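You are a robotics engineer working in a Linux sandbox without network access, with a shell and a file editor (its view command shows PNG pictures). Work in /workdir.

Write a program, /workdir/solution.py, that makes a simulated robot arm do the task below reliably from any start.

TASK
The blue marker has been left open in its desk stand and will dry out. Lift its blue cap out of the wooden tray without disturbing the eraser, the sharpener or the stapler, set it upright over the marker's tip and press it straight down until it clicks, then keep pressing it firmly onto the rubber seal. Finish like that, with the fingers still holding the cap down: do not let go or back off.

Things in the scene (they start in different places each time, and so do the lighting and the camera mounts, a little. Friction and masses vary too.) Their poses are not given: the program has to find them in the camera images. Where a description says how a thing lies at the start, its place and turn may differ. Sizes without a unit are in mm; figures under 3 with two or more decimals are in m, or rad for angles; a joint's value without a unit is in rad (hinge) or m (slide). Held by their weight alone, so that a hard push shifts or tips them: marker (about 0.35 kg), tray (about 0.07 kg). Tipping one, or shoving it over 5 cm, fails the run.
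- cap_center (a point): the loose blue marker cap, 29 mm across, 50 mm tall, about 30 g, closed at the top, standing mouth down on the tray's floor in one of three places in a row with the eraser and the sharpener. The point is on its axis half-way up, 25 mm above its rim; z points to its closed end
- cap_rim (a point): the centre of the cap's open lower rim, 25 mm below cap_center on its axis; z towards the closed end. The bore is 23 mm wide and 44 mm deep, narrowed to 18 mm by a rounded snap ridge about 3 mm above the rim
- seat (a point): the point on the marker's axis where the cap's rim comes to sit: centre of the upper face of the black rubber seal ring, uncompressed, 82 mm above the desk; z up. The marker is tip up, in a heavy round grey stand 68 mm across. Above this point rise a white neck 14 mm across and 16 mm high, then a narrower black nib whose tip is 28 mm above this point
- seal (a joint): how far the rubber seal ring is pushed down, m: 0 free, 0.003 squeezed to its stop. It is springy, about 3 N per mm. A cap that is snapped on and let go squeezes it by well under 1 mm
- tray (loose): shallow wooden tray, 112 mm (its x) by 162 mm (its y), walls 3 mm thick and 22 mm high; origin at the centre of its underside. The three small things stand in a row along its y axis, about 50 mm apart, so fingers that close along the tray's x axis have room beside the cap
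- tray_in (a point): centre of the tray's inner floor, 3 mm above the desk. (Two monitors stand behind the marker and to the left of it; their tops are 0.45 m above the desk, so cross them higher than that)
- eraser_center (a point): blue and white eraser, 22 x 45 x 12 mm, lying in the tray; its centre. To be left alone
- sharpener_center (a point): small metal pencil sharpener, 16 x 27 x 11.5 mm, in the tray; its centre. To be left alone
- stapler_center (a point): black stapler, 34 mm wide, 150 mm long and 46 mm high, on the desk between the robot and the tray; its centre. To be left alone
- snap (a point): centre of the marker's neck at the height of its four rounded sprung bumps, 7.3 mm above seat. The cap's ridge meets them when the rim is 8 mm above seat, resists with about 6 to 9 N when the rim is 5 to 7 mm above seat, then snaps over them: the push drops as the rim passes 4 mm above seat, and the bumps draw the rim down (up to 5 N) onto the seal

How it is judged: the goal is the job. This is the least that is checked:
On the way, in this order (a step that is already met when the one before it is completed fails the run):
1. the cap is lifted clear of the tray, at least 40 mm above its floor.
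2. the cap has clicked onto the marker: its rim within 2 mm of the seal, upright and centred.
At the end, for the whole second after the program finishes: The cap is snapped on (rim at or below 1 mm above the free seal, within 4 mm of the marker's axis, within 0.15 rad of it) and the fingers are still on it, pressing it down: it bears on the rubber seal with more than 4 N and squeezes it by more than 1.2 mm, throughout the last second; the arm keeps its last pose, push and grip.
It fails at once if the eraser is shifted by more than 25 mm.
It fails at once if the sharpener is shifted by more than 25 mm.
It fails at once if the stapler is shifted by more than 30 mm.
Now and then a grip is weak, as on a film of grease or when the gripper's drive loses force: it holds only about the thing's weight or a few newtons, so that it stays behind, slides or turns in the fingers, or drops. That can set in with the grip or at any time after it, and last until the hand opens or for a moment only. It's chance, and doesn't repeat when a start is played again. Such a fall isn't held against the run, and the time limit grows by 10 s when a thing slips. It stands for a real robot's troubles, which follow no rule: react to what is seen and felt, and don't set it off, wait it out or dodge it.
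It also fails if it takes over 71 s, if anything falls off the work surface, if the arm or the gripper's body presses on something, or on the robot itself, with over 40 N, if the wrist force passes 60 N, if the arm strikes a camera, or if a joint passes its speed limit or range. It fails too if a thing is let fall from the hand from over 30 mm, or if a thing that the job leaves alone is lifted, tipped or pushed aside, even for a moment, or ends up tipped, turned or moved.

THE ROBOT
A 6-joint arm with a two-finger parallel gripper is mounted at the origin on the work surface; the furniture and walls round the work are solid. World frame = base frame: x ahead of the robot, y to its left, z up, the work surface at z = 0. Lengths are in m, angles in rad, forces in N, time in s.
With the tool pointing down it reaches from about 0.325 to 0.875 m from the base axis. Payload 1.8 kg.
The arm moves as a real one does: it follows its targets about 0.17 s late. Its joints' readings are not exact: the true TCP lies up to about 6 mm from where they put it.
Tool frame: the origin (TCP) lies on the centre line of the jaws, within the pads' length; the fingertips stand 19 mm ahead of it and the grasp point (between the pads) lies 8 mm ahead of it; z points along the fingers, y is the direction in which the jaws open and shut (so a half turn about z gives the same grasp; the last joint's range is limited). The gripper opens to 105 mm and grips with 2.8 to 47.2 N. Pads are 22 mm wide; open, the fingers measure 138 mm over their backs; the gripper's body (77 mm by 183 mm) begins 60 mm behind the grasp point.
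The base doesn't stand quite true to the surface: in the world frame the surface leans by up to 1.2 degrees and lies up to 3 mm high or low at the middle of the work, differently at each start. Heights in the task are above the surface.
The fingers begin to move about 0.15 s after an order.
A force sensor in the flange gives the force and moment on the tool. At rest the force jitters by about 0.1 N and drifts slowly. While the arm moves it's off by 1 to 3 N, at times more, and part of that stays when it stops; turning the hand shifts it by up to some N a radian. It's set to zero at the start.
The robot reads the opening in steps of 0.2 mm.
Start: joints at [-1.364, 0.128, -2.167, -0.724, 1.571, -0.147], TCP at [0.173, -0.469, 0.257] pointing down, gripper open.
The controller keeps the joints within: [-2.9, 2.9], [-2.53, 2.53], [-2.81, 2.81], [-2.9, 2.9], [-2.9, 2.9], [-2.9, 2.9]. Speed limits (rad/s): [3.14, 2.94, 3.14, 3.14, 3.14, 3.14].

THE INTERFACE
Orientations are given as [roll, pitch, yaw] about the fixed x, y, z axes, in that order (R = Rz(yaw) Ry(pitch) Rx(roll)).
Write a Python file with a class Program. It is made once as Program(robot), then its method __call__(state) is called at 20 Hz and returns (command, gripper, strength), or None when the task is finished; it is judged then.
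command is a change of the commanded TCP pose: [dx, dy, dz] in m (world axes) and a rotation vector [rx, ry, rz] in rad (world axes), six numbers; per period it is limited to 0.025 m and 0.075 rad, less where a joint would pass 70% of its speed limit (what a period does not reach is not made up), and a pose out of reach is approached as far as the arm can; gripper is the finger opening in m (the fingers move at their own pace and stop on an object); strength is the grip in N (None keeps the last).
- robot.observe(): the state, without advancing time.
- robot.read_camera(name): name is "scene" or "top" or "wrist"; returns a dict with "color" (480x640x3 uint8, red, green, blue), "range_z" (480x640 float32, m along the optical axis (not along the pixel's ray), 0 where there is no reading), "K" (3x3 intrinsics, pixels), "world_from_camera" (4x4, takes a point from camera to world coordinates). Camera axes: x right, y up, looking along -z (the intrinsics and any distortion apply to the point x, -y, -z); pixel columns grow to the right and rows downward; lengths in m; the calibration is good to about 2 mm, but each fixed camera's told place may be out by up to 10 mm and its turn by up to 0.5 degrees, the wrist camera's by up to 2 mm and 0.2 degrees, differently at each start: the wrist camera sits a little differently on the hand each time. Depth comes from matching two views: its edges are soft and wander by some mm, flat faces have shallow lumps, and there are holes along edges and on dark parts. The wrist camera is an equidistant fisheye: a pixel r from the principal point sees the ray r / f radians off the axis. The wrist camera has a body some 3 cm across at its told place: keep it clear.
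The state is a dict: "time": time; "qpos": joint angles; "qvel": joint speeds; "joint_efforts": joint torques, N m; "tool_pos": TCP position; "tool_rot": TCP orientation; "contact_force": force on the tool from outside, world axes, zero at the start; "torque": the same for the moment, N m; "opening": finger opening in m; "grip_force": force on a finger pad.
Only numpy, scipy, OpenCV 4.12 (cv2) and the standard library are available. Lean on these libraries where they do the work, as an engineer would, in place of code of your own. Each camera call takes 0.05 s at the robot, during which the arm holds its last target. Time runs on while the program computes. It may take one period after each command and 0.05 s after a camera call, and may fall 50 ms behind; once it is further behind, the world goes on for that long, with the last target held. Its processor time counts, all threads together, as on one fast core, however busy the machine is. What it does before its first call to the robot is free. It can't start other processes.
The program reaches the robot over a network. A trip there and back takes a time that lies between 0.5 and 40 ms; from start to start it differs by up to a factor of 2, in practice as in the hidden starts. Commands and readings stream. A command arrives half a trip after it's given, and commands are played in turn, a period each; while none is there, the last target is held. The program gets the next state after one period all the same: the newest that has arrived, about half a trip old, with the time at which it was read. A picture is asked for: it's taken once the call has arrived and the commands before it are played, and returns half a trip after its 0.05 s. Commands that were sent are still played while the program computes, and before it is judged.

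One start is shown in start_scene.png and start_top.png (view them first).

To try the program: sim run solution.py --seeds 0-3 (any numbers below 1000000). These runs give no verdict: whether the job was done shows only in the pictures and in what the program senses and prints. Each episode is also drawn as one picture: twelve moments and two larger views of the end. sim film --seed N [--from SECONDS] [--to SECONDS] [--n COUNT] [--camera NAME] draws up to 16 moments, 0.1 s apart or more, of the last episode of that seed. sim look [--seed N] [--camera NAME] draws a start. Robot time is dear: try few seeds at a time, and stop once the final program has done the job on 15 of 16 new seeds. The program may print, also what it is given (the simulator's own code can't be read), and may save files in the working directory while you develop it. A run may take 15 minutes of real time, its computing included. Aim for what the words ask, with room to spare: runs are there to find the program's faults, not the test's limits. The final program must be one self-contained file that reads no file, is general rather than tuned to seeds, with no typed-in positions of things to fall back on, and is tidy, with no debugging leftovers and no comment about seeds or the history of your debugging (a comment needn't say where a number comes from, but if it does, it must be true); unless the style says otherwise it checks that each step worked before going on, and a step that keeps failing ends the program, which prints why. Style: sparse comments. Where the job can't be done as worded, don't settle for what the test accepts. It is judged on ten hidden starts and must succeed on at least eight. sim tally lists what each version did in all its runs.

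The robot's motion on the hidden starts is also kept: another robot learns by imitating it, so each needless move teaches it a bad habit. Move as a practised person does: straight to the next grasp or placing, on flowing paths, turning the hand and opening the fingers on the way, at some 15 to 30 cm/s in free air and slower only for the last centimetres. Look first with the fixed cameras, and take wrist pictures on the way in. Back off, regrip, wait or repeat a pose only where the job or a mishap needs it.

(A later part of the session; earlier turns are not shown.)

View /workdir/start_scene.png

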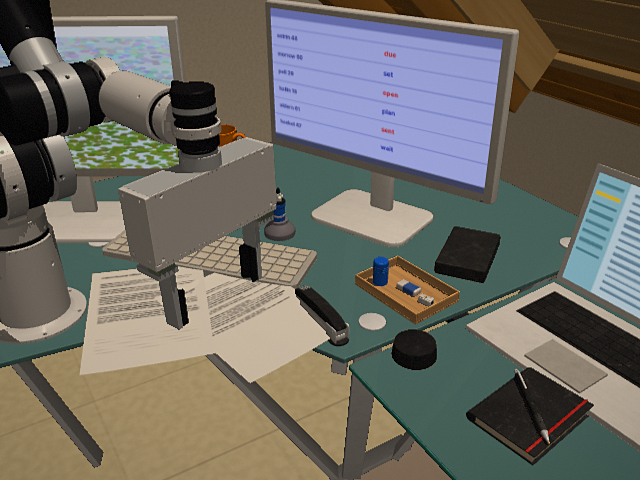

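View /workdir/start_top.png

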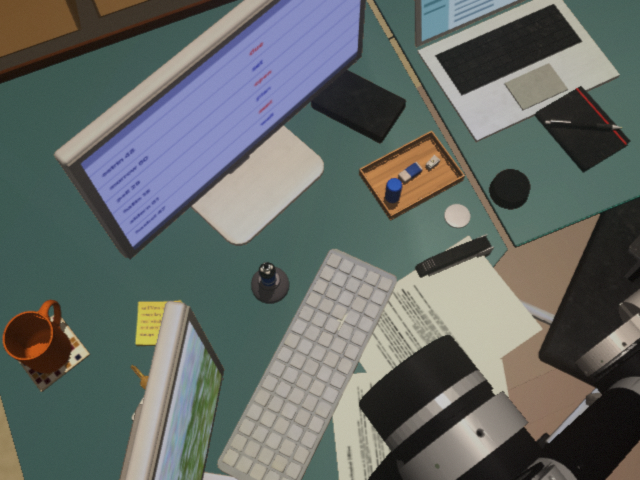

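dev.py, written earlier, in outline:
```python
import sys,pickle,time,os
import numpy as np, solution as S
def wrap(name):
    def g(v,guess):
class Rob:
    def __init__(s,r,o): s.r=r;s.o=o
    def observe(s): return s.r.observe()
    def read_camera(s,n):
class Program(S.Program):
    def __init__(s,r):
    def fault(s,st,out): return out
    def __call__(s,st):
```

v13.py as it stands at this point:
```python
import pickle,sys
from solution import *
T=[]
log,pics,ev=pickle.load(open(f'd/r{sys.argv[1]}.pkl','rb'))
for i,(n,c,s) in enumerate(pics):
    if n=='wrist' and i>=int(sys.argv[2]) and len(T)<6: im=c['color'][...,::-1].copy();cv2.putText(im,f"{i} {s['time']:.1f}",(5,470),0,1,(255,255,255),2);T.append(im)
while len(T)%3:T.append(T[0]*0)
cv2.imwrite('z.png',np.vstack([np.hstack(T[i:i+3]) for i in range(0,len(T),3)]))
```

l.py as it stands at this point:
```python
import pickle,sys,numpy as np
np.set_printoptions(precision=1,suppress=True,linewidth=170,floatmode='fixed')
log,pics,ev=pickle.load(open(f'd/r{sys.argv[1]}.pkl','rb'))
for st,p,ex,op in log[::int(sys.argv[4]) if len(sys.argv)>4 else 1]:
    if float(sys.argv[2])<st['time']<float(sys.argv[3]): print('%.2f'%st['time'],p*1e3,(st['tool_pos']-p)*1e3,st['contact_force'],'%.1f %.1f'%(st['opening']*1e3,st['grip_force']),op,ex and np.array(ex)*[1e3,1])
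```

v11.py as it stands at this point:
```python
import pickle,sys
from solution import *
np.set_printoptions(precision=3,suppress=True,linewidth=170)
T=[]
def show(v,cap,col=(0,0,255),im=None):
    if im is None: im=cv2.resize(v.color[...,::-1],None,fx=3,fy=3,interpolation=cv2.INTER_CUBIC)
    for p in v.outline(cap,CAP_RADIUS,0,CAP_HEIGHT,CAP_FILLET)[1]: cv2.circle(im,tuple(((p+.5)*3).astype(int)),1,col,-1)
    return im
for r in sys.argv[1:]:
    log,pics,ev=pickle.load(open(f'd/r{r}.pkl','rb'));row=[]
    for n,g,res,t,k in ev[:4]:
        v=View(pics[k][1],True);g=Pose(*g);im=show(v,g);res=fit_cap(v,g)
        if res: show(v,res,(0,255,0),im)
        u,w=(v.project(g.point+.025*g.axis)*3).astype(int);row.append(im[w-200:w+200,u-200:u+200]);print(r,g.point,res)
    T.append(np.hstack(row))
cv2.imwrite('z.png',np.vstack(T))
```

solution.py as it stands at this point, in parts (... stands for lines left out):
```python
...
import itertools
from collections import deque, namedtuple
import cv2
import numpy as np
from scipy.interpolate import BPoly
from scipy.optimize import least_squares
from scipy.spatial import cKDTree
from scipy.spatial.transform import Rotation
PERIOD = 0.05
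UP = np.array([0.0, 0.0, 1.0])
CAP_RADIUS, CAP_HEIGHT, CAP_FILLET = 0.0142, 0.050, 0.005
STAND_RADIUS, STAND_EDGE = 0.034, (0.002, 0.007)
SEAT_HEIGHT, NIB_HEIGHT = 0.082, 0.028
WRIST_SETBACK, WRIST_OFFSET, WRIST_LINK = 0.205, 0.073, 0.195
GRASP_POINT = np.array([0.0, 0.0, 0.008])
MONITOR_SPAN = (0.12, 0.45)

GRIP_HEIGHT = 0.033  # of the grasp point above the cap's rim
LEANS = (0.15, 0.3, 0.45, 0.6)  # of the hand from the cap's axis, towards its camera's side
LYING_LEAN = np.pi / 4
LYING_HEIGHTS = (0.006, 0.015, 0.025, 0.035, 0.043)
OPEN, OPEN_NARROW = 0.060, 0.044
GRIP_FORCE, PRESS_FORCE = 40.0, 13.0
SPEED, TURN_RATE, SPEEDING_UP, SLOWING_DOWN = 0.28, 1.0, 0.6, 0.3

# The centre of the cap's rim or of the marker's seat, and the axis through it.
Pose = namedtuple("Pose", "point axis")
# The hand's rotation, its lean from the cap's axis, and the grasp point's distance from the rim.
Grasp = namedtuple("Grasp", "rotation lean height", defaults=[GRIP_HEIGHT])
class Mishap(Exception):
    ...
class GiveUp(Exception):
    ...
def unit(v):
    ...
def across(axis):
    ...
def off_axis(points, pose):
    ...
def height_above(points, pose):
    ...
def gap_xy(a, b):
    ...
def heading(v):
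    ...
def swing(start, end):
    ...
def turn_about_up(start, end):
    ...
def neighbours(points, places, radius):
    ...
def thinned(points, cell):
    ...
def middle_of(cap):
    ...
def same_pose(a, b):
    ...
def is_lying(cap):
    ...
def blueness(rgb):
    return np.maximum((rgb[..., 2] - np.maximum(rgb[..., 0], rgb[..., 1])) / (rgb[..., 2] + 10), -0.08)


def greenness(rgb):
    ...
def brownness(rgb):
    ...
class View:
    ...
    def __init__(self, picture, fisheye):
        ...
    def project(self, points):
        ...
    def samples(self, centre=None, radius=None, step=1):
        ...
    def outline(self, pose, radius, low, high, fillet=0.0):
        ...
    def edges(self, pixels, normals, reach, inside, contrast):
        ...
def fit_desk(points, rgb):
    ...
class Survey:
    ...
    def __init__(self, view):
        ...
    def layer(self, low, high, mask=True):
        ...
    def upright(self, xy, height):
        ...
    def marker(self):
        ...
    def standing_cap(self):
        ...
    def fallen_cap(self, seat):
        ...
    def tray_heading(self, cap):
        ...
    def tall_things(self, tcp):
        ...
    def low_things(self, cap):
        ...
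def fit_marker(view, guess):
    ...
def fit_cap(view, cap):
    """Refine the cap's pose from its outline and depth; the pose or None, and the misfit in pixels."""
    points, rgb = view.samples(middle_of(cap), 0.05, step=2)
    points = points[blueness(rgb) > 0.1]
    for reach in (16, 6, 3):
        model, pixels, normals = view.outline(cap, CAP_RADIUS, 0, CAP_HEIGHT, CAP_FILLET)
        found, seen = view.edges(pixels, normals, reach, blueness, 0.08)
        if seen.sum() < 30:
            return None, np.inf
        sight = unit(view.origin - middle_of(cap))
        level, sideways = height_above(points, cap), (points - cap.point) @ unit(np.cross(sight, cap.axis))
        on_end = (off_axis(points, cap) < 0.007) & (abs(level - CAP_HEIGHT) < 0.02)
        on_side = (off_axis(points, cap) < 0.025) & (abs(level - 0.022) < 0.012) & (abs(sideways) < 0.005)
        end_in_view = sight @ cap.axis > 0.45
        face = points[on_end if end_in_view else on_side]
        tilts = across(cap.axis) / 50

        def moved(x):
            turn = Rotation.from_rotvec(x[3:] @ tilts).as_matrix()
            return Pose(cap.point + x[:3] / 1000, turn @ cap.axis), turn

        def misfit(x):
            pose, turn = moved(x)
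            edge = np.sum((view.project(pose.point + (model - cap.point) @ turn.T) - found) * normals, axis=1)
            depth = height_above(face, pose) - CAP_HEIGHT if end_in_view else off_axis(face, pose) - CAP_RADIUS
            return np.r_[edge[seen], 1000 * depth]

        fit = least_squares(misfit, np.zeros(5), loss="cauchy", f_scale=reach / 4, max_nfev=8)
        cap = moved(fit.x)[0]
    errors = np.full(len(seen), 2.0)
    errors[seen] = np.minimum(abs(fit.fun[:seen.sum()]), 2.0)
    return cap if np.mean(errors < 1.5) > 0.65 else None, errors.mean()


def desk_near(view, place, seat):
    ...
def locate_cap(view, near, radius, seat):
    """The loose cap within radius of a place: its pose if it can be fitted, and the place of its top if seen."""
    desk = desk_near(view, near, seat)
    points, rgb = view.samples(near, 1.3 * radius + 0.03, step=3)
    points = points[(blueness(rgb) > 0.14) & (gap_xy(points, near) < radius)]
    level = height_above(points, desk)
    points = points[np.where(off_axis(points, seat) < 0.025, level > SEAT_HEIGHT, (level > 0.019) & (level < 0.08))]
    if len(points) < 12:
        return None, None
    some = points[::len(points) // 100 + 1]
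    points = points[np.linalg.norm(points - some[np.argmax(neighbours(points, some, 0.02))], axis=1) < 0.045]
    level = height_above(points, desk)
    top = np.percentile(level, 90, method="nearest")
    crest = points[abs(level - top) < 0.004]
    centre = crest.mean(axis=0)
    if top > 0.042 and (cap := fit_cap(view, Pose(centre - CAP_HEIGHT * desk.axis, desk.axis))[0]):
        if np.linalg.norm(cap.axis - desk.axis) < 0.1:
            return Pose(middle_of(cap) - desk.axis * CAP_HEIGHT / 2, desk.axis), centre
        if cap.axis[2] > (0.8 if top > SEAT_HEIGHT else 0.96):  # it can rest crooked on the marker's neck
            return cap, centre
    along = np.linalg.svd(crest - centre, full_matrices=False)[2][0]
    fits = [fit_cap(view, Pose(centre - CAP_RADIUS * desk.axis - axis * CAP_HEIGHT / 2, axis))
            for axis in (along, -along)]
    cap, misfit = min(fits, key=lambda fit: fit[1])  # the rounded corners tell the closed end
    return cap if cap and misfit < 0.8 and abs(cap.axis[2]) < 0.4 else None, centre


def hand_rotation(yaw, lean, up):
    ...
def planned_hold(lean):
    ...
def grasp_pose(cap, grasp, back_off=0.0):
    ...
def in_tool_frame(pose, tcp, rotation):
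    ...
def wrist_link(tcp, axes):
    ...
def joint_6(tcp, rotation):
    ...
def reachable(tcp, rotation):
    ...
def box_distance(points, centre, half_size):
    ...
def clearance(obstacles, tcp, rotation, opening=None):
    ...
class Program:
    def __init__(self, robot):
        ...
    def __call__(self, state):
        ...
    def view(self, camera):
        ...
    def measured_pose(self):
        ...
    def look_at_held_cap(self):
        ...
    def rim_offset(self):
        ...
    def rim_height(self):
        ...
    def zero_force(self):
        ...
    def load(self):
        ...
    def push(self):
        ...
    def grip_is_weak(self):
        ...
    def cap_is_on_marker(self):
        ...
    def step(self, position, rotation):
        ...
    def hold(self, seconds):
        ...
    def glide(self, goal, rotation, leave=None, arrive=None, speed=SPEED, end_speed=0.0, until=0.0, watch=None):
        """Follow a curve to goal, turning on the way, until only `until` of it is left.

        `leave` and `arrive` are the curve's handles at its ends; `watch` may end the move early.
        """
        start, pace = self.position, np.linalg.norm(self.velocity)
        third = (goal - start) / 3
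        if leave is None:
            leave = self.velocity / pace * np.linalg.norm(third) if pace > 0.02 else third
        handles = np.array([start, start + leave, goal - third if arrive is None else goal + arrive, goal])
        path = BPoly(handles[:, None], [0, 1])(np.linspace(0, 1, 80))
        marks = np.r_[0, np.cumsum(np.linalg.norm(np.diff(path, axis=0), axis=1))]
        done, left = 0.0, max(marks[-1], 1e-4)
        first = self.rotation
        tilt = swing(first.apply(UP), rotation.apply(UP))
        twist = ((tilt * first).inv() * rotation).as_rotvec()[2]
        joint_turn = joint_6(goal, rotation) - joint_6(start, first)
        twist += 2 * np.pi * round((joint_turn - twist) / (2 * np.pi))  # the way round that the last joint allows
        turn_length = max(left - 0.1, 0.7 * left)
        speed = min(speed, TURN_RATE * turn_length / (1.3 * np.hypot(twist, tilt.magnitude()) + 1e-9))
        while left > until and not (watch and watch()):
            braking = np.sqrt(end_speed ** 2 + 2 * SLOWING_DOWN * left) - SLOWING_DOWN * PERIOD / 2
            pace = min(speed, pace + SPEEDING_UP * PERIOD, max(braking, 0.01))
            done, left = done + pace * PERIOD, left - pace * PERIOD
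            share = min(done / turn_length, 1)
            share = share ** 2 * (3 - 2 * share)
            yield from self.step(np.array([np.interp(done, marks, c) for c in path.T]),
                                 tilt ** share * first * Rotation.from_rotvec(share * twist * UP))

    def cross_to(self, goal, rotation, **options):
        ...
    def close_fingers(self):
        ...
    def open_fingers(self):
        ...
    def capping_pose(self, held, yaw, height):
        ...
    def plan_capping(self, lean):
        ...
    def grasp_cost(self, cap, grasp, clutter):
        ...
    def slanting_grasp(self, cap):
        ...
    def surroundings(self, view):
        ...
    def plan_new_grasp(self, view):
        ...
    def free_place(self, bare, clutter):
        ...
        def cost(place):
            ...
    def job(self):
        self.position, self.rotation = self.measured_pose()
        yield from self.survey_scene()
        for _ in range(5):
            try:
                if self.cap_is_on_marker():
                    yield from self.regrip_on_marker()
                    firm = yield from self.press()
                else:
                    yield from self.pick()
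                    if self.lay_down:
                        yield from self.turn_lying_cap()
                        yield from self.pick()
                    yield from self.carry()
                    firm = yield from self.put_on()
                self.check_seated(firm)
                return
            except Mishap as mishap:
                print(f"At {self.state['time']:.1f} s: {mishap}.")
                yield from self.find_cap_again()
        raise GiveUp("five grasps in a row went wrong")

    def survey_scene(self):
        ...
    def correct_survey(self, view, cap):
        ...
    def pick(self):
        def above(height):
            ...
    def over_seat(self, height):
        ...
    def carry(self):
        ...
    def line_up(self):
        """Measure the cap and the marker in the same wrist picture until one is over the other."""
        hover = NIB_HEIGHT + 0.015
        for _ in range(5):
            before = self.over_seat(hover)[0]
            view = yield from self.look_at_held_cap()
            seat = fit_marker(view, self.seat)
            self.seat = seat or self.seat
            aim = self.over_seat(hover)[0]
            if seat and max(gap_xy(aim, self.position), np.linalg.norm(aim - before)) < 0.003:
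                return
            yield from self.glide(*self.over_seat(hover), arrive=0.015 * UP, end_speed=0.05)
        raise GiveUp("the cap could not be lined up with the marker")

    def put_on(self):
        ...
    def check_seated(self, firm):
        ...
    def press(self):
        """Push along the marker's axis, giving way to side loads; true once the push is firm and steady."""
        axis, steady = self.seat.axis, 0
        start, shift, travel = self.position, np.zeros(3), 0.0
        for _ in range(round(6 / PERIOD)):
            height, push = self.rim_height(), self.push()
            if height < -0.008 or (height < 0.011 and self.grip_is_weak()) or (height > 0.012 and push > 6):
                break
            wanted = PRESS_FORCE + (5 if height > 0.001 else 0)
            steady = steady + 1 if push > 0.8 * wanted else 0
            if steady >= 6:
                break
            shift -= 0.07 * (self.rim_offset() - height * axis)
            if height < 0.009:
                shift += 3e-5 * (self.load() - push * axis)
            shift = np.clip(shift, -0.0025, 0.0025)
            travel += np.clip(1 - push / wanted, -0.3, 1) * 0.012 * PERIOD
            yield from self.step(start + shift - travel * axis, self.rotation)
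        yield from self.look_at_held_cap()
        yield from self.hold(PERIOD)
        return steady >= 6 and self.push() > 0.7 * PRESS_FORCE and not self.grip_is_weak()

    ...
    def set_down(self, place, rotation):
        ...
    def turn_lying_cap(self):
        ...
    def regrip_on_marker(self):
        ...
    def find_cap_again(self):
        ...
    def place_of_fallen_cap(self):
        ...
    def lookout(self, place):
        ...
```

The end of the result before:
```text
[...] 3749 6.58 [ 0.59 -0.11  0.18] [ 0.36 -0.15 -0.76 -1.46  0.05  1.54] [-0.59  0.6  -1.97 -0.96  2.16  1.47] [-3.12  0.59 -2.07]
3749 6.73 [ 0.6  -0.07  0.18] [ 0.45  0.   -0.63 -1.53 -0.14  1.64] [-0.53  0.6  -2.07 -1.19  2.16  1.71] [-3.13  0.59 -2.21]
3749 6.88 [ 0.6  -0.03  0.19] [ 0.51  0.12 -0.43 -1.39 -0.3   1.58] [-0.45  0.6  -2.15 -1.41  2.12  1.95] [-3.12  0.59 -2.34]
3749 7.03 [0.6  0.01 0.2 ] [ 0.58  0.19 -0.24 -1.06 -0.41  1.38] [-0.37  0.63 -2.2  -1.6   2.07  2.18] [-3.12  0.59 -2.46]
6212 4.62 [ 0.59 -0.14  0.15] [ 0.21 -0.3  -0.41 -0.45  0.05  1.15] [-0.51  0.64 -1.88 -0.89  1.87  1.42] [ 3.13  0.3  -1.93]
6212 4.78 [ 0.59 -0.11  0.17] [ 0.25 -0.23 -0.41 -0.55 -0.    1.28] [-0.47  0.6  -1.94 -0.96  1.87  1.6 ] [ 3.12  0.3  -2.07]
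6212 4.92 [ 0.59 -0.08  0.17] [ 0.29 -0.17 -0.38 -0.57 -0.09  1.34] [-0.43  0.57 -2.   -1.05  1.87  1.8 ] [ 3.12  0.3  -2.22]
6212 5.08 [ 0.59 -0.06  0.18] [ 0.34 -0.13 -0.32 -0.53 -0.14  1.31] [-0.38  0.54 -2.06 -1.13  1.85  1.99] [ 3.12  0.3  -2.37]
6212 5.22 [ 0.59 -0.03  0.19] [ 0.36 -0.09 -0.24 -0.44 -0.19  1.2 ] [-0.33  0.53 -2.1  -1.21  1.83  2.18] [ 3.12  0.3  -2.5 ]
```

```bash
cd /workdir; rm -f trace; sed -i 's/np.hypot(twist, tilt.magnitude())/np.hypot(twist, 1.5 * tilt.magnitude())/; s/five grasps in a row/seven grasps in a row/' solution.py; python3 - <<'E'
s=open('solution.py').read()
s=s.replace("        for _ in range(5):\n            try:","        for _ in range(7):\n            try:");open('solution.py','w').write(s)
E
awk 'length>120' solution.py; sim run solution.py --seeds 2000-2007 | grep -v drawn
```

```text
seed 2000: ran (30.49 s, 0.23 s of it while the program computed)
  peaks (forces smoothed over 0.04 s; joint_speed as a share of its limit): {'wrist_N': 1.45, 'joint_speed': 0.27}
  printed:
    At 3.2 s: the cap is not as it was seen.
    At 7.4 s: the cap is not as it was seen.
    At 11.2 s: the cap is not as it was seen.
    At 15.1 s: the cap is not as it was seen.
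    At 19.0 s: the cap is not as it was seen.
    At 22.8 s: the cap is not as it was seen.
    At 26.7 s: the cap is not as it was seen.
    Stopped: seven grasps in a row went wrong.
seed 2001: ran (10.12 s, 0.05 s of it while the program computed)
  peaks (forces smoothed over 0.04 s; joint_speed as a share of its limit): {'wrist_N': 14.12, 'joint_speed': 0.24}
  printed:
    The cap is on and held down with 11 N.
seed 2002: ran (10.51 s, 0.05 s of it while the program computed)
  peaks (forces smoothed over 0.04 s; joint_speed as a share of its limit): {'wrist_N': 14.42, 'joint_speed': 0.31}
  printed:
    The cap is on and held down with 12 N.
seed 2003: ran (11.75 s, 0.05 s of it while the program computed)
  peaks (forces smoothed over 0.04 s; joint_speed as a share of its limit): {'wrist_N': 14.97, 'joint_speed': 0.3}
  printed:
    At 4.4 s: the grip went weak.
    The cap is on and held down with 14 N.
seed 2004: ran (10.27 s)
  peaks (forces smoothed over 0.04 s; joint_speed as a share of its limit): {'wrist_N': 14.16, 'joint_speed': 0.26}
  printed:
    The cap is on and held down with 10 N.
seed 2005: ran (10.17 s, 0.06 s of it while the program computed)
  peaks (forces smoothed over 0.04 s; joint_speed as a share of its limit): {'wrist_N': 15.49, 'joint_speed': 0.23}
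  printed:
    The cap is on and held down with 12 N.
seed 2006: ran (13.85 s)
  peaks (forces smoothed over 0.04 s; joint_speed as a share of its limit): {'wrist_N': 16.27, 'joint_speed': 0.28}
  printed:
    At 4.5 s: the grip went weak.
    At 6.4 s: the grip went weak.
    The cap is on and held down with 14 N.
seed 2007: ran (12.08 s)
  peaks (forces smoothed over 0.04 s; joint_speed as a share of its limit): {'wrist_N': 14.76, 'joint_speed': 0.31}
  printed:
    At 7.6 s: the grip did not hold the push.
    The cap is on and held down with 11 N.
8 run
```

```bash
cd /workdir; cat > short.py <<'E'
import sys;sys.path.insert(0,'/workdir')
import dev
class Program(dev.Program):
    def __call__(s,st):
        if st['time']>5: s.dump();return None
        return super().__call__(st)
E
sim run short.py --seeds 2000 | grep -v drawn; f=$(ls -t d | head -1); f=${f#r}; f=${f%.pkl}; python3 v13.py $f 3; python3 - <<E
import pickle,numpy as np
from solution import *
np.set_printoptions(precision=3,suppress=True)
log,pics,ev=pickle.load(open('d/r$f.pkl','rb'))
for n,g,r,t,k in ev: print(k,g,r,fit_cap(View(pics[k][1],True),Pose(*g))[1])
print(Survey(View(pics[1][1],False)).standing_cap())
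E
```

View /workdir/z.png

```text
seed 2000: ran (6.37 s, 0.07 s of it while the program computed)
  peaks (forces smoothed over 0.04 s; joint_speed as a share of its limit): {'wrist_N': 1.06, 'joint_speed': 0.27}
  printed:
    At 3.1 s: the cap is not as it was seen.
    log 5815 t 5.0 lean 0.3 yaw -2.63 q [-0.57  0.58 -1.59 -0.5   1.75  1.04]
    min path clear 0.081 maxF before press 2.5
1 run
3 (array([ 0.607, -0.279,  0.005]), array([0.008, 0.013, 1.   ])) None 1.1948368757355632
3 (array([ 0.625, -0.261,  0.04 ]), array([-0.727, -0.684,  0.058])) None 1.6292109221452522
3 (array([ 0.589, -0.295,  0.042]), array([ 0.727,  0.684, -0.058])) None 1.4881928059824667
Pose(point=array([ 0.609, -0.277,  0.013]), axis=array([-0.  ,  0.02,  1.  ]))
```

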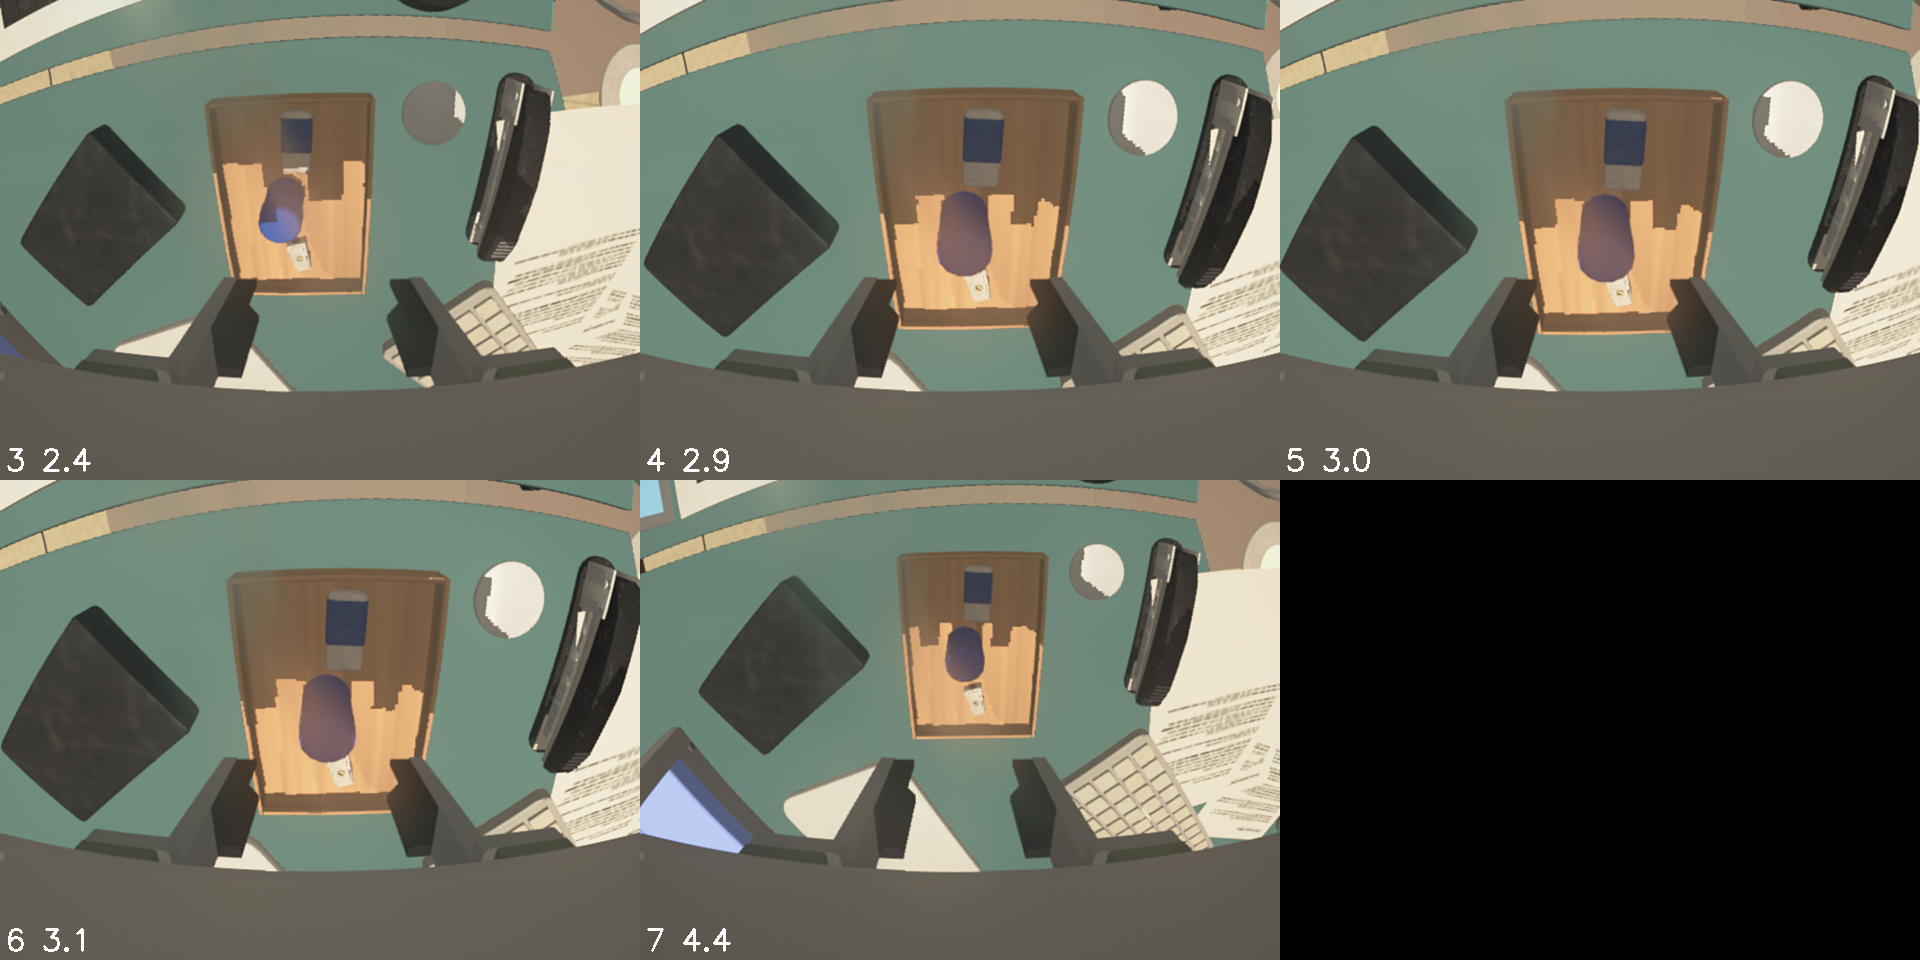

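```bash
cd /workdir; cp solution.py old.py; python3 - <<'E'
s=open('solution.py').read()
def rep(a,b):
    global s
    assert a in s,a
    s=s.replace(a,b)
rep("np.maximum((rgb[..., 2] - np.maximum(rgb[..., 0], rgb[..., 1])) / (rgb[..., 2] + 10), -0.08)","np.maximum((rgb[..., 2] - rgb[..., 1]) / (rgb[..., 2] + 10), -0.25)")
rep('''    points, rgb = view.samples(middle_of(cap), 0.05, step=2)
    points = points[blueness(rgb) > 0.1]
''','''    points, _ = view.samples(middle_of(cap), 0.04, step=2)
''')
rep('''    points = points[(blueness(rgb) > 0.14) & (gap_xy(points, near) < radius)]
    level = height_above(points, desk)
    points = points[np.where(off_axis(points, seat) < 0.025, level > SEAT_HEIGHT, (level > 0.019) & (level < 0.08))]
''','''    level, distance = height_above(points, desk), gap_xy(points, near)
    in_glare = (distance < 0.035) & (abs(level - 0.052) < 0.005)  # glare can hide the colour, but not the height
    possible = np.where(off_axis(points, seat) < 0.025, level > SEAT_HEIGHT, (level > 0.019) & (level < 0.08))
    points = points[((blueness(rgb) > 0.16) | in_glare) & possible & (distance < radius)]
''')
open('solution.py','w').write(s)
E
cat > t5.py <<'E'
import pickle,glob,solution as N,old as O,numpy as np
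np.set_printoptions(precision=1,suppress=True,linewidth=200)
for f in sorted(glob.glob('d/r*')):
    log,pics,ev=pickle.load(open(f,'rb'))
    class R: read_camera=lambda s,n:[c for m,c,_ in pics if m==n][0]
    p=N.Program(R());p(pics[0][2]);q=O.Program(R());q(pics[0][2])
    out=[]
    for k in range(3,7 if '5815' in f else 4):
        if pics[k][0]!='wrist': continue
        a=N.locate_cap(N.View(pics[k][1],True),N.middle_of(p.cap),.05,p.seat)[0];b=O.locate_cap(O.View(pics[k][1],True),O.middle_of(q.cap),.05,q.seat)[0]
        out.append('L:'+(str((a.point-(b or p.cap).point)*1e3)+'%.2f'%N.fit_cap(N.View(pics[k][1],True),a)[1] if a else 'NONE'))
    for n,g,r,t,k in ev:
        if n=='fit_cap' and k>3 and r:
            a,m=N.fit_cap(N.View(pics[k][1],True),N.Pose(*g));b,m2=O.fit_cap(O.View(pics[k][1],True),O.Pose(*g))
            out.append('%.1f/%.2f/%+.2f'%(np.linalg.norm(a.point-b.point)*1e3,np.linalg.norm(a.axis-b.axis),m-m2) if a and b else f'{a is not None}/{b is not None}')
    print(f[3:7],'%.1f %.1f'%(np.linalg.norm(p.cap.point-q.cap.point)*1e3,np.linalg.norm(p.seat.point-q.seat.point)*1e3),' '.join(out))
E
OMP_NUM_THREADS=1 python3 t5.py
```

```text
2537 0.0 0.0 0.0/0.00/+0.05 0.0/0.00/-0.00 0.0/0.00/+0.00 0.0/0.00/+0.00 0.0/0.00/-0.00 0.0/0.00/+0.00 0.0/0.00/+0.00 0.1/0.00/+0.00
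2892 0.1 0.0 L:[-0.  -0.   0.1]0.28 0.0/0.00/-0.01 0.0/0.00/+0.00 0.0/0.00/+0.00 0.0/0.00/-0.00 0.8/0.02/-0.01 0.0/0.00/+0.02 0.1/0.00/-0.02
3425 0.0 0.0 L:[-0. -0.  0.]0.23 0.0/0.00/+0.00 0.6/0.01/-0.00 0.5/0.00/+0.01 0.1/0.01/-0.01 0.4/0.01/-0.00 0.2/0.01/+0.00 0.1/0.01/+0.00 0.3/0.01/-0.01 0.1/0.01/-0.02 0.0/0.00/-0.01 0.0/0.00/-0.01 0.0/0.00/+0.00
3749 0.0 0.0 L:[-0.  0.  0.]0.19 0.1/0.01/+0.03 0.1/0.00/+0.02 0.1/0.00/-0.01 0.1/0.01/+0.02 0.0/0.00/-0.00
4479 0.0 0.0 L:[0. 0. 0.]0.29 0.0/0.00/-0.00 0.1/0.00/-0.00 0.1/0.00/-0.00 0.0/0.00/+0.00 0.0/0.00/-0.00 0.2/0.01/-0.01 0.4/0.01/+0.01 0.0/0.00/-0.00 0.0/0.00/+0.00 0.1/0.00/+0.01 0.0/0.00/+0.00 0.0/0.00/-0.00
4877 0.0 0.0 L:[ 0.   0.1 -0.1]0.39 0.0/0.00/+0.00 0.0/0.00/+0.00 0.0/0.00/+0.00 0.0/0.00/+0.00 0.0/0.00/+0.00 0.0/0.00/-0.00 0.0/0.01/-0.01 0.5/0.02/-0.04 0.4/0.02/+0.01 0.0/0.00/-0.01 0.0/0.00/-0.00
5815 0.2 0.0 L:[-2.2 -1.6 -7.6]0.37 L:[-2.3 -1.3 -7.6]0.46 L:[-2.3 -1.2 -7.7]0.45 L:[-2.3 -1.2 -7.7]0.44
5916 0.0 0.0 L:[-0.  -0.2  0. ]0.58 0.0/0.00/-0.00 0.0/0.00/+0.00 0.0/0.00/+0.00 0.0/0.00/+0.00 0.0/0.00/-0.00 0.0/0.00/+0.01 0.1/0.00/+0.00
5945 0.0 0.0 L:[-0. -0.  0.]0.32 17.2/0.08/-0.02 0.1/0.00/-0.03 12.0/0.09/-0.03 0.2/0.00/+0.06 0.2/0.01/-0.01 0.1/0.00/-0.01 0.0/0.00/+0.02 0.3/0.01/+0.01 0.0/0.00/+0.01
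6212 0.2 0.0 L:[-0.  -0.   0.1]0.25 0.0/0.00/+0.00 0.0/0.00/+0.00 0.0/0.00/+0.00
6681 0.0 0.0 L:[ 0.  0. -0.]0.29 0.0/0.00/+0.00 0.0/0.00/+0.00 0.0/0.00/-0.00
7661 0.0 0.0 L:[ 0. -0.  0.]0.27 0.0/0.00/+0.00 0.0/0.00/+0.00 0.1/0.00/-0.00 0.1/0.00/+0.00 0.0/0.00/-0.00 0.0/0.00/-0.00 0.0/0.00/-0.00 0.1/0.00/+0.04 0.0/0.00/-0.00
7925 0.1 0.0 L:[ 0.   0.2 -0.1]0.34 0.0/0.00/+0.02 0.1/0.00/-0.01 0.0/0.00/-0.01
8261 0.1 0.0 L:[ 0.  0. -0.]0.25 0.0/0.00/+0.00 0.0/0.00/+0.00 0.0/0.00/+0.00 0.0/0.00/+0.00 0.2/0.01/+0.06 0.1/0.00/+0.00 0.0/0.00/+0.00 0.0/0.00/+0.00 0.0/0.00/+0.00 0.0/0.00/+0.00 0.0/0.00/+0.00 0.0/0.00/-0.00 0.0/0.00/+0.00 0.0/0.00/+0.00 0.0/0.00/+0.01 0.0/0.00/+0.00 0.4/0.02/+0.00
9178 0.0 0.0 L:[-0.  -0.1 -0. ]0.54 0.0/0.00/+0.00 0.0/0.00/-0.01 0.0/0.00/+0.00
```

```bash
cd /workdir; sim run solution.py --seeds 2000,3000-3007 | grep -v drawn | sed 's/(forces smoothed.*limit)//'
```

```text
seed 2000: ran (10.27 s, 0.07 s of it while the program computed)
  peaks : {'wrist_N': 16.06, 'joint_speed': 0.48}
  printed:
    The cap is on and held down with 15 N.
seed 3000: ran (10.02 s)
  peaks : {'wrist_N': 15.76, 'joint_speed': 0.22}
  printed:
    The cap is on and held down with 14 N.
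seed 3001: ran (9.89 s)
  peaks : {'wrist_N': 12.21, 'joint_speed': 0.29}
  printed:
    The cap is on and held down with 9 N.
seed 3002: ran (10.25 s, 0.06 s of it while the program computed)
  peaks : {'wrist_N': 16.5, 'joint_speed': 0.23}
  printed:
    The cap is on and held down with 14 N.
seed 3003: ran (9.93 s)
  peaks : {'wrist_N': 15.6, 'joint_speed': 0.27}
  printed:
    The cap is on and held down with 13 N.
seed 3004: ran (10.41 s)
  peaks : {'wrist_N': 15.52, 'joint_speed': 0.29}
  printed:
    The cap is on and held down with 13 N.
seed 3005: ran (10.16 s)
  peaks : {'wrist_N': 13.28, 'joint_speed': 0.27}
  printed:
    The cap is on and held down with 11 N.
seed 3006: ran (10.12 s, 0.06 s of it while the program computed)
  peaks : {'wrist_N': 14.42, 'joint_speed': 0.25}
  printed:
    The cap is on and held down with 12 N.
seed 3007: ran (10.2 s, 0.08 s of it while the program computed)
  peaks : {'wrist_N': 17.16, 'joint_speed': 0.27}
  printed:
    The cap is on and held down with 15 N.
9 run
```

```bash
cd /workdir; sed -i 's/np.clip(1 - push \/ wanted, -0.3, 1)/np.clip(1 - push \/ wanted, 0, 1)/; s/= 40.0, 13.0/= 40.0, 14.0/; s/self.push() > 0.7 \* PRESS_FORCE/self.push() > 0.6 * PRESS_FORCE/' solution.py; sim run dev.py --seeds 3001,12,37 | grep -v drawn | sed 's/(forces smoothed.*limit)//'
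```

```text
seed 3001: ran (10.99 s)
  peaks : {'wrist_N': 12.79, 'joint_speed': 0.29}
  printed:
    The cap is on and held down with 11 N.
    log 5072 t 8.6 lean 0.15 yaw -1.64 q [-0.18  0.52 -2.21 -1.14  1.73  1.45]
    min path clear 0.041 maxF before press 4.3
    marker moved [ 1.4 -1.2 -0.1]
    END push 10.7 rim(kin) -3.5 seen [ 1.7 -1.7 -3.6] tilt 0.008 F [-0.9  0.4 10.7] clear 0.043
    tail push 9.0..10.0 grip 40
seed 12: ran (11.77 s, 0.11 s of it while the program computed)
  peaks : {'wrist_N': 12.75, 'joint_speed': 0.51}
  printed:
    The cap is on and held down with 13 N.
    log 3749 t 9.3 lean 0.6 yaw -2.61 q [ 0.02  0.98 -2.13 -2.1   1.84  2.71]
    min path clear 0.005 maxF before press 3.1
    marker moved [-0.3  0.  -0.3]
    END push 12.6 rim(kin) -3.9 seen [-1.  -0.4 -3.9] tilt 0.008 F [-3.4  0.7 12.5] clear 0.007
    tail push 12.2..12.8 grip 40
seed 37: stopped at 5.92 s: the force at the wrist passed 60 N (5.92 s, 0.07 s of it while the program computed)
  peaks : {'wrist_N': 68.14, 'joint_speed': 0.51}
3 run
```

```bash
cd /workdir; cp pics/$(ls -t pics | grep _37 | head -1) h.png; sed -i "s/>5:/>5.45:/" short.py; touch verbose; sim run short.py --seeds 37 | grep -v drawn; rm verbose;  f=$(ls -t d | head -1); f=${f#r}; f=${f%.pkl}; python3 v13.py $f 3; python3 l.py $f 4.5 6; python3 - <<E
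import pickle,numpy as np
from solution import *
np.set_printoptions(precision=3,suppress=True)
for r in ('$f','3749'):
  log,pics,ev=pickle.load(open(f'd/r{r}.pkl','rb'))
  class R: read_camera=lambda s,n:[c for m,c,_ in pics if m==n][0]
  p=Program(R());p(pics[0][2]);o=p.obstacles[:len(p.obstacles)//12];d=gap_xy(o,p.seat.point);print(p.seat,np.sort(d)[:8],p.capping)
  n=np.array([.926,.377]);print(np.percentile((o[d<.12,:2]-p.seat.point[:2])@n,[5,50,95]))
E
```

View /workdir/h.png

```text
seed 37: ran (6.78 s, 0.06 s of it while the program computed)
  peaks (forces smoothed over 0.04 s; joint_speed as a share of its limit): {'wrist_N': 1.31, 'joint_speed': 0.51}
  printed:
    log 8675 t 5.4 lean 0.6 yaw -2.63 q [-0.14  0.71 -2.2  -1.82  1.9   2.57]
    fit_cap 3 2.18 [ 0.5549 -0.2869  0.001 ] [1.4719 4.1674 0.4609] [0.0097 0.024  0.9997] 0.032
    min path clear 0.059 maxF before press 5.4
1 run
4.51 [ 583.3 -122.4  166.1] [-12.1 -69.2 -21.5] [2.0 2.8 1.6] 28.7 40.0 0.0 None
4.56 [ 585.5 -109.0  169.5] [-11.9 -69.9 -19.8] [2.8 1.4 1.0] 28.7 40.0 0.0 None
4.61 [587.7 -95.6 172.7] [-11.8 -70.4 -18.3] [2.2 2.5 1.3] 28.7 40.0 0.0 None
4.66 [590.0 -82.1 175.6] [-11.5 -70.7 -16.7] [2.0 2.0 1.7] 28.7 40.0 0.0 None
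4.71 [592.2 -68.5 178.3] [-11.2 -70.8 -14.4] [2.6 2.0 1.8] 28.7 40.0 0.0 None
4.76 [594.5 -54.9 180.7] [-10.7 -71.4 -11.0] [3.8 2.3 3.2] 28.7 40.0 0.0 None
4.81 [596.8 -41.3 182.8] [-10.2 -71.9  -7.8] [3.5 2.2 2.6] 28.7 40.0 0.0 None
4.86 [599.0 -27.6 184.7] [-10.0 -72.2  -5.7] [2.5 2.2 2.4] 28.7 40.0 0.0 None
4.91 [601.3 -13.9 186.4] [ -9.9 -72.4  -4.5] [2.2 3.0 2.1] 28.7 40.0 0.0 None
4.96 [603.6  -0.1 187.7] [ -9.9 -72.6  -3.7] [4.1 2.9 1.7] 28.7 40.0 0.0 None
5.01 [605.9  13.6 188.9] [-10.0 -72.7  -2.9] [3.4 3.2 0.9] 28.7 40.0 0.0 None
5.06 [608.2  27.4 189.8] [-10.0 -72.8  -2.1] [4.1 2.9 0.8] 28.7 40.0 0.0 None
5.11 [610.5  41.2 190.3] [ -9.9 -72.8  -1.1] [4.0 2.9 0.6] 28.7 40.0 0.0 None
5.16 [612.7  54.5 190.5] [ -9.8 -72.4  -0.0] [2.7 3.5 1.7] 28.7 40.0 0.0 None
5.21 [614.8  67.0 190.5] [-10.0 -71.0   0.8] [3.9 3.4 0.8] 28.7 40.0 0.0 None
5.26 [616.7  78.8 190.1] [-11.0 -68.7   0.9] [3.5 2.1 1.2] 28.7 40.0 0.0 None
5.31 [618.6  89.9 189.4] [-12.2 -65.7   0.7] [3.3 2.0 0.5] 28.7 40.0 0.0 None
5.36 [620.3 100.1 188.4] [-12.2 -62.6   1.5] [4.0 2.0 0.8] 28.7 40.0 0.0 None
5.41 [621.9 109.6 187.2] [-11.6 -59.2   3.0] [3.6 2.9 1.5] 28.7 40.0 0.0 None
Pose(point=array([0.635, 0.159, 0.083]), axis=array([0.005, 0.014, 1.   ])) [0.003 0.006 0.008 0.008 0.01  0.013 0.013 0.013] {0.15: (np.float64(7.213814263597429), np.float64(-1.734763415651865)), 0.3: (np.float64(7.167730136535589), np.float64(-2.634763415651866)), 0.45: (np.float64(6.419822975793515), np.float64(-2.634763415651866)), 0.6: (np.float64(5.7423062520361885), np.float64(-2.634763415651866)), 0.7853981633974483: (np.float64(5.872183886597834), np.float64(-2.634763415651866))}
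[-0.004  0.005  0.019]
Pose(point=array([0.604, 0.145, 0.086]), axis=array([-0.017,  0.006,  1.   ])) [0.013 0.016 0.016 0.017 0.018 0.018 0.02  0.02 ] {0.15: (np.float64(6.079794219634728), np.float64(-2.613671835260935)), 0.3: (np.float64(5.421532576266376), np.float64(-2.613671835260935)), 0.45: (np.float64(4.657809568987471), np.float64(-2.613671835260935)), 0.6: (np.float64(4.269845369151421), np.float64(-2.613671835260935)), 0.7853981633974483: (np.float64(3.933860004051824), np.float64(-2.613671835260935))}
[0.014 0.021 0.031]
```

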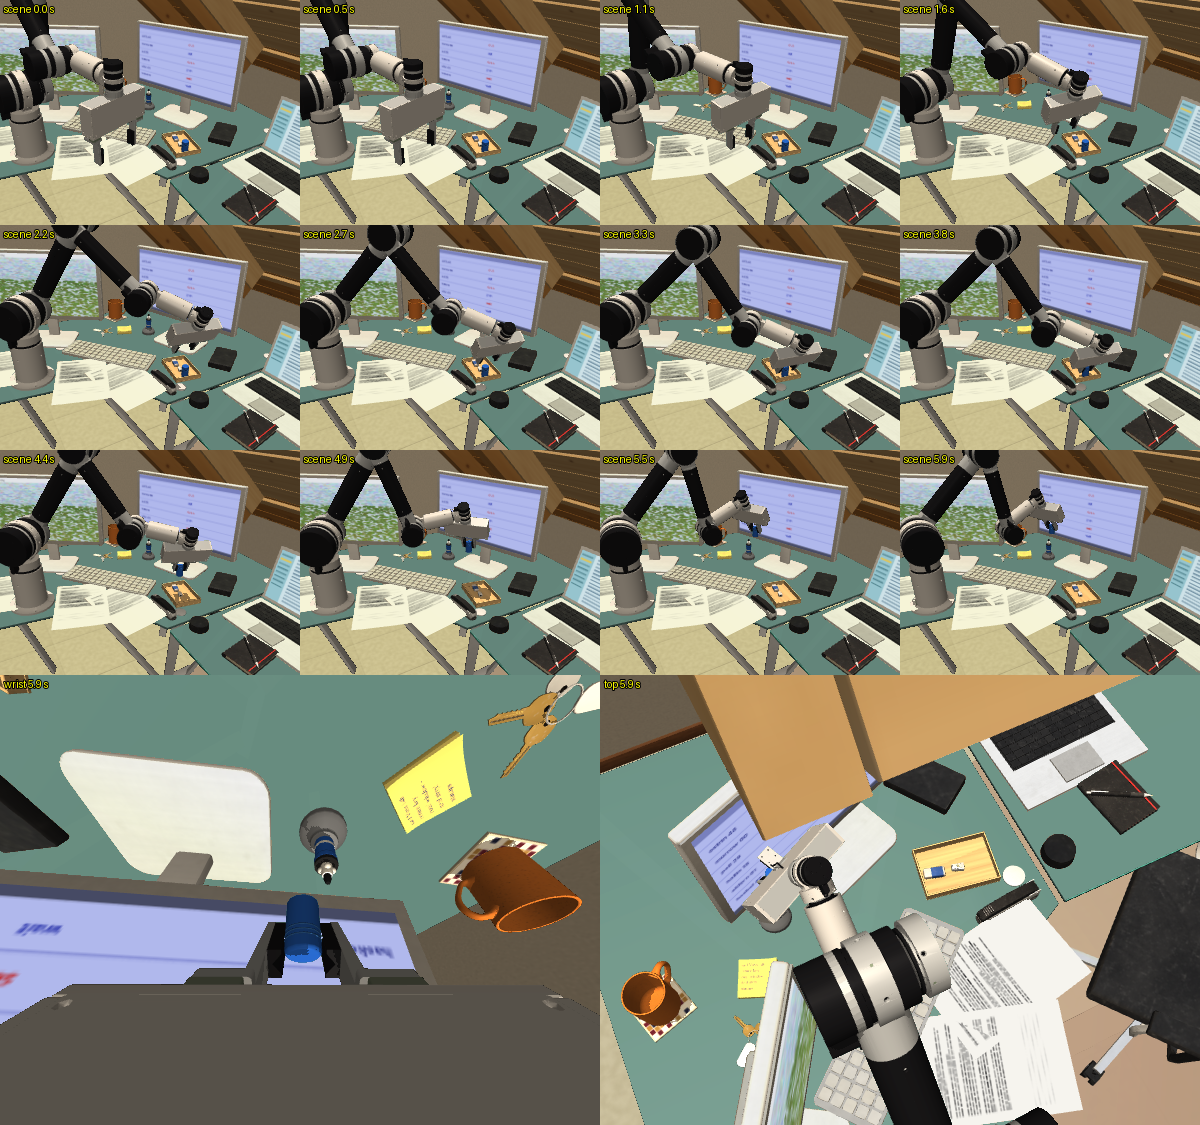

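```bash
cd /workdir; cat > t6.py <<'E'
import pickle,glob,numpy as np
from solution import *
np.set_printoptions(precision=3,suppress=True,linewidth=200)
T=[]
for r in ('8675','3749'):
  log,pics,ev=pickle.load(open(f'd/r{r}.pkl','rb'))
  v=View(pics[1][1],False);s=Survey(v);print(s.marker(),Survey(View(pics[2][1],False)).marker())
  barrel, head = s.layer(0.035, 0.085, s.blue), s.layer(0.07, 0.12)
  im=np.full((600,600,3),255,'u1');f=lambda p:(int((.25-p[1])*3000),int((.72-p[0])*3000))
  for P,c in((s.layer(.13,.5),(0,0,0)),(head,(0,0,255)),(barrel,(255,0,0))):
    for p in P: cv2.circle(im,f(p),1,c,-1)
  cv2.circle(im,f(s.marker().point),20,(0,200,0),2)
  T.append(np.vstack([im,cv2.resize(v.color[210:330,130:250,::-1],(600,600),interpolation=0)]))
cv2.imwrite('z.png',np.hstack(T))
E
python3 t6.py
```

View /workdir/z.png

```text
Pose(point=array([0.635, 0.159, 0.083]), axis=array([0.005, 0.014, 1.   ])) Pose(point=array([0.637, 0.148, 0.062]), axis=array([0.001, 0.025, 1.   ]))
Pose(point=array([0.604, 0.145, 0.086]), axis=array([-0.017,  0.006,  1.   ])) Pose(point=array([0.614, 0.139, 0.081]), axis=array([-0.021,  0.012,  1.   ]))
```

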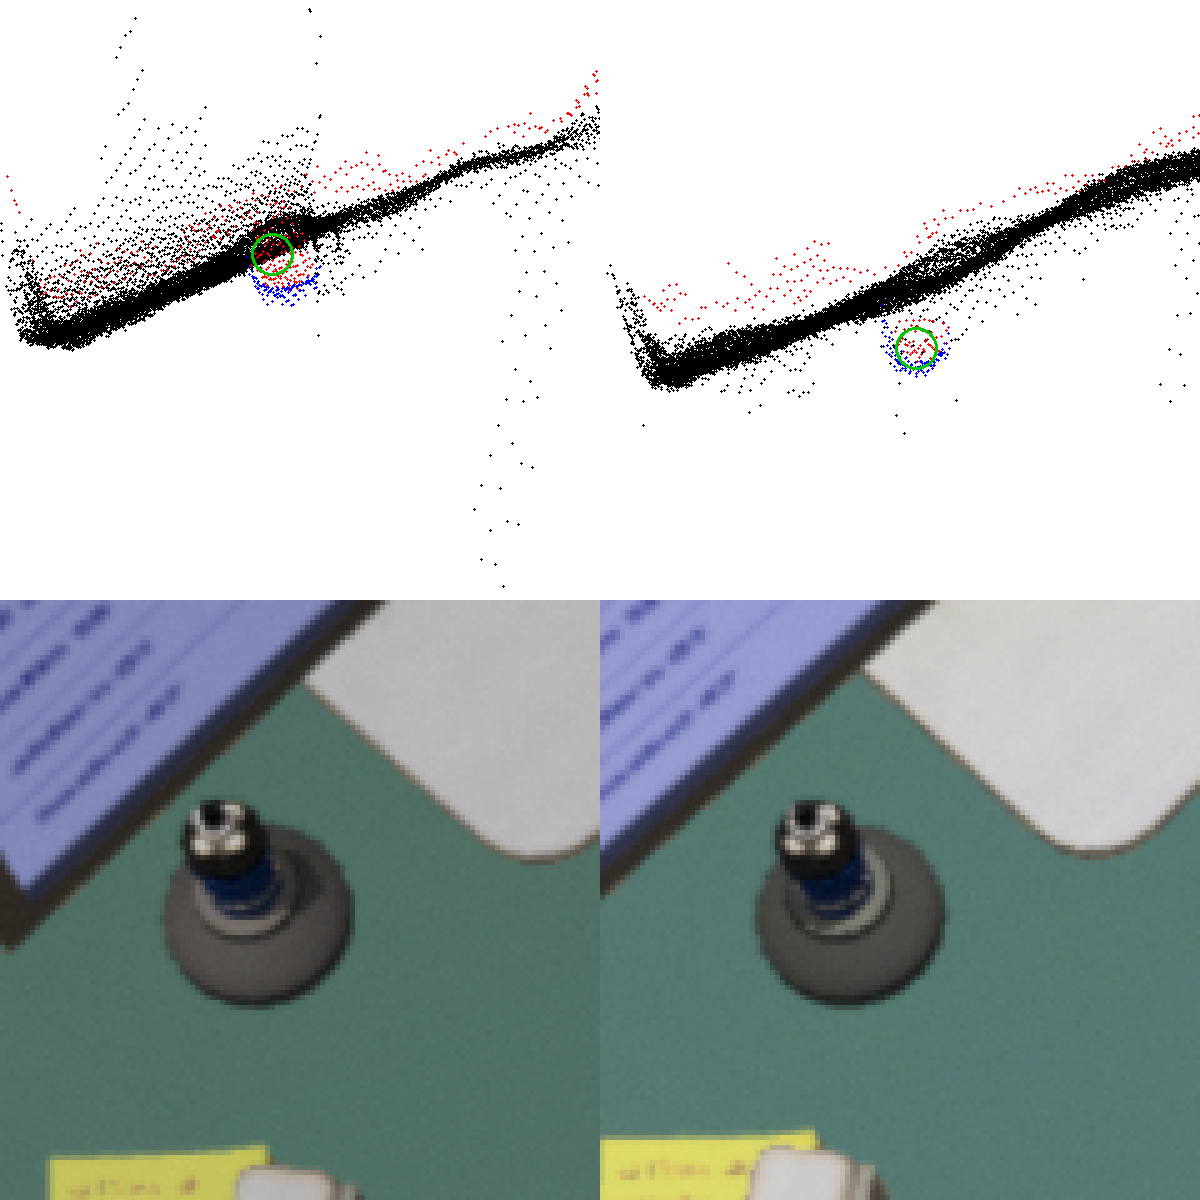

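```bash
cd /workdir; cat > short2.py <<'E'
import sys;sys.path.insert(0,'/workdir')
import dev,numpy as np,solution as S
class Program(dev.Program):
    def pick(s):
        R=S.hand_rotation(-2.63,.6,S.UP)
        yield from s.glide(s.seat.point+[-.07,-.03,.09],R)
        yield from s.hold(.4);s.view('wrist');raise S.GiveUp('x')
E
sim run short2.py --seeds 37 | grep -v drawn; cat > t7.py <<'E'
import pickle,glob,numpy as np
from solution import *
np.set_printoptions(precision=3,suppress=True,linewidth=200)
T=[]
for r,k in (('8675',-1),('3749',4)):
  log,pics,ev=pickle.load(open(f'd/r{r}.pkl','rb'))
  g=Survey(View(pics[1][1],False)).marker();v=View(pics[k][1],True);m=fit_marker(v,g);print(g,m)
  p,c=v.samples();n=np.array([.926,.377,0]);d=(p-m.point)@n;a=(p-m.point)@[-.377,.926,0];h=height_above(p,m)+.082
  im=np.full((800,800,3),255,'u1');k=(abs(a)<.09)&(h<.2)
  for x,y,aa in zip(d[k],h[k],a[k]): cv2.circle(im,(int(400+x*4000),int(790-y*4000)),0,(0,0,255) if abs(aa)<.016 else (0,0,0))
  for q in range(0,800,40): im[790-q,::4]=128;im[::4,q]=128
  T.append(im)
cv2.imwrite('z.png',np.hstack(T))
E
python3 t7.py
```

View /workdir/z.png

```text
seed 37: ran (5.33 s, 0.07 s of it while the program computed)
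  peaks (forces smoothed over 0.04 s; joint_speed as a share of its limit): {'wrist_N': 0.81, 'joint_speed': 0.5}
  printed:
    Stopped: x.
    log 8675 t 4.0 lean 0.6 yaw -2.63 q [ 0.    0.79 -2.31 -2.07  1.85  2.71]
    min path clear 0.037 maxF before press 6.0
1 run
Pose(point=array([0.635, 0.159, 0.083]), axis=array([0.005, 0.014, 1.   ])) Pose(point=array([0.627, 0.153, 0.072]), axis=array([0.01 , 0.019, 1.   ]))
Pose(point=array([0.604, 0.145, 0.086]), axis=array([-0.017,  0.006,  1.   ])) Pose(point=array([0.613, 0.141, 0.083]), axis=array([-0.009,  0.009,  1.   ]))
```

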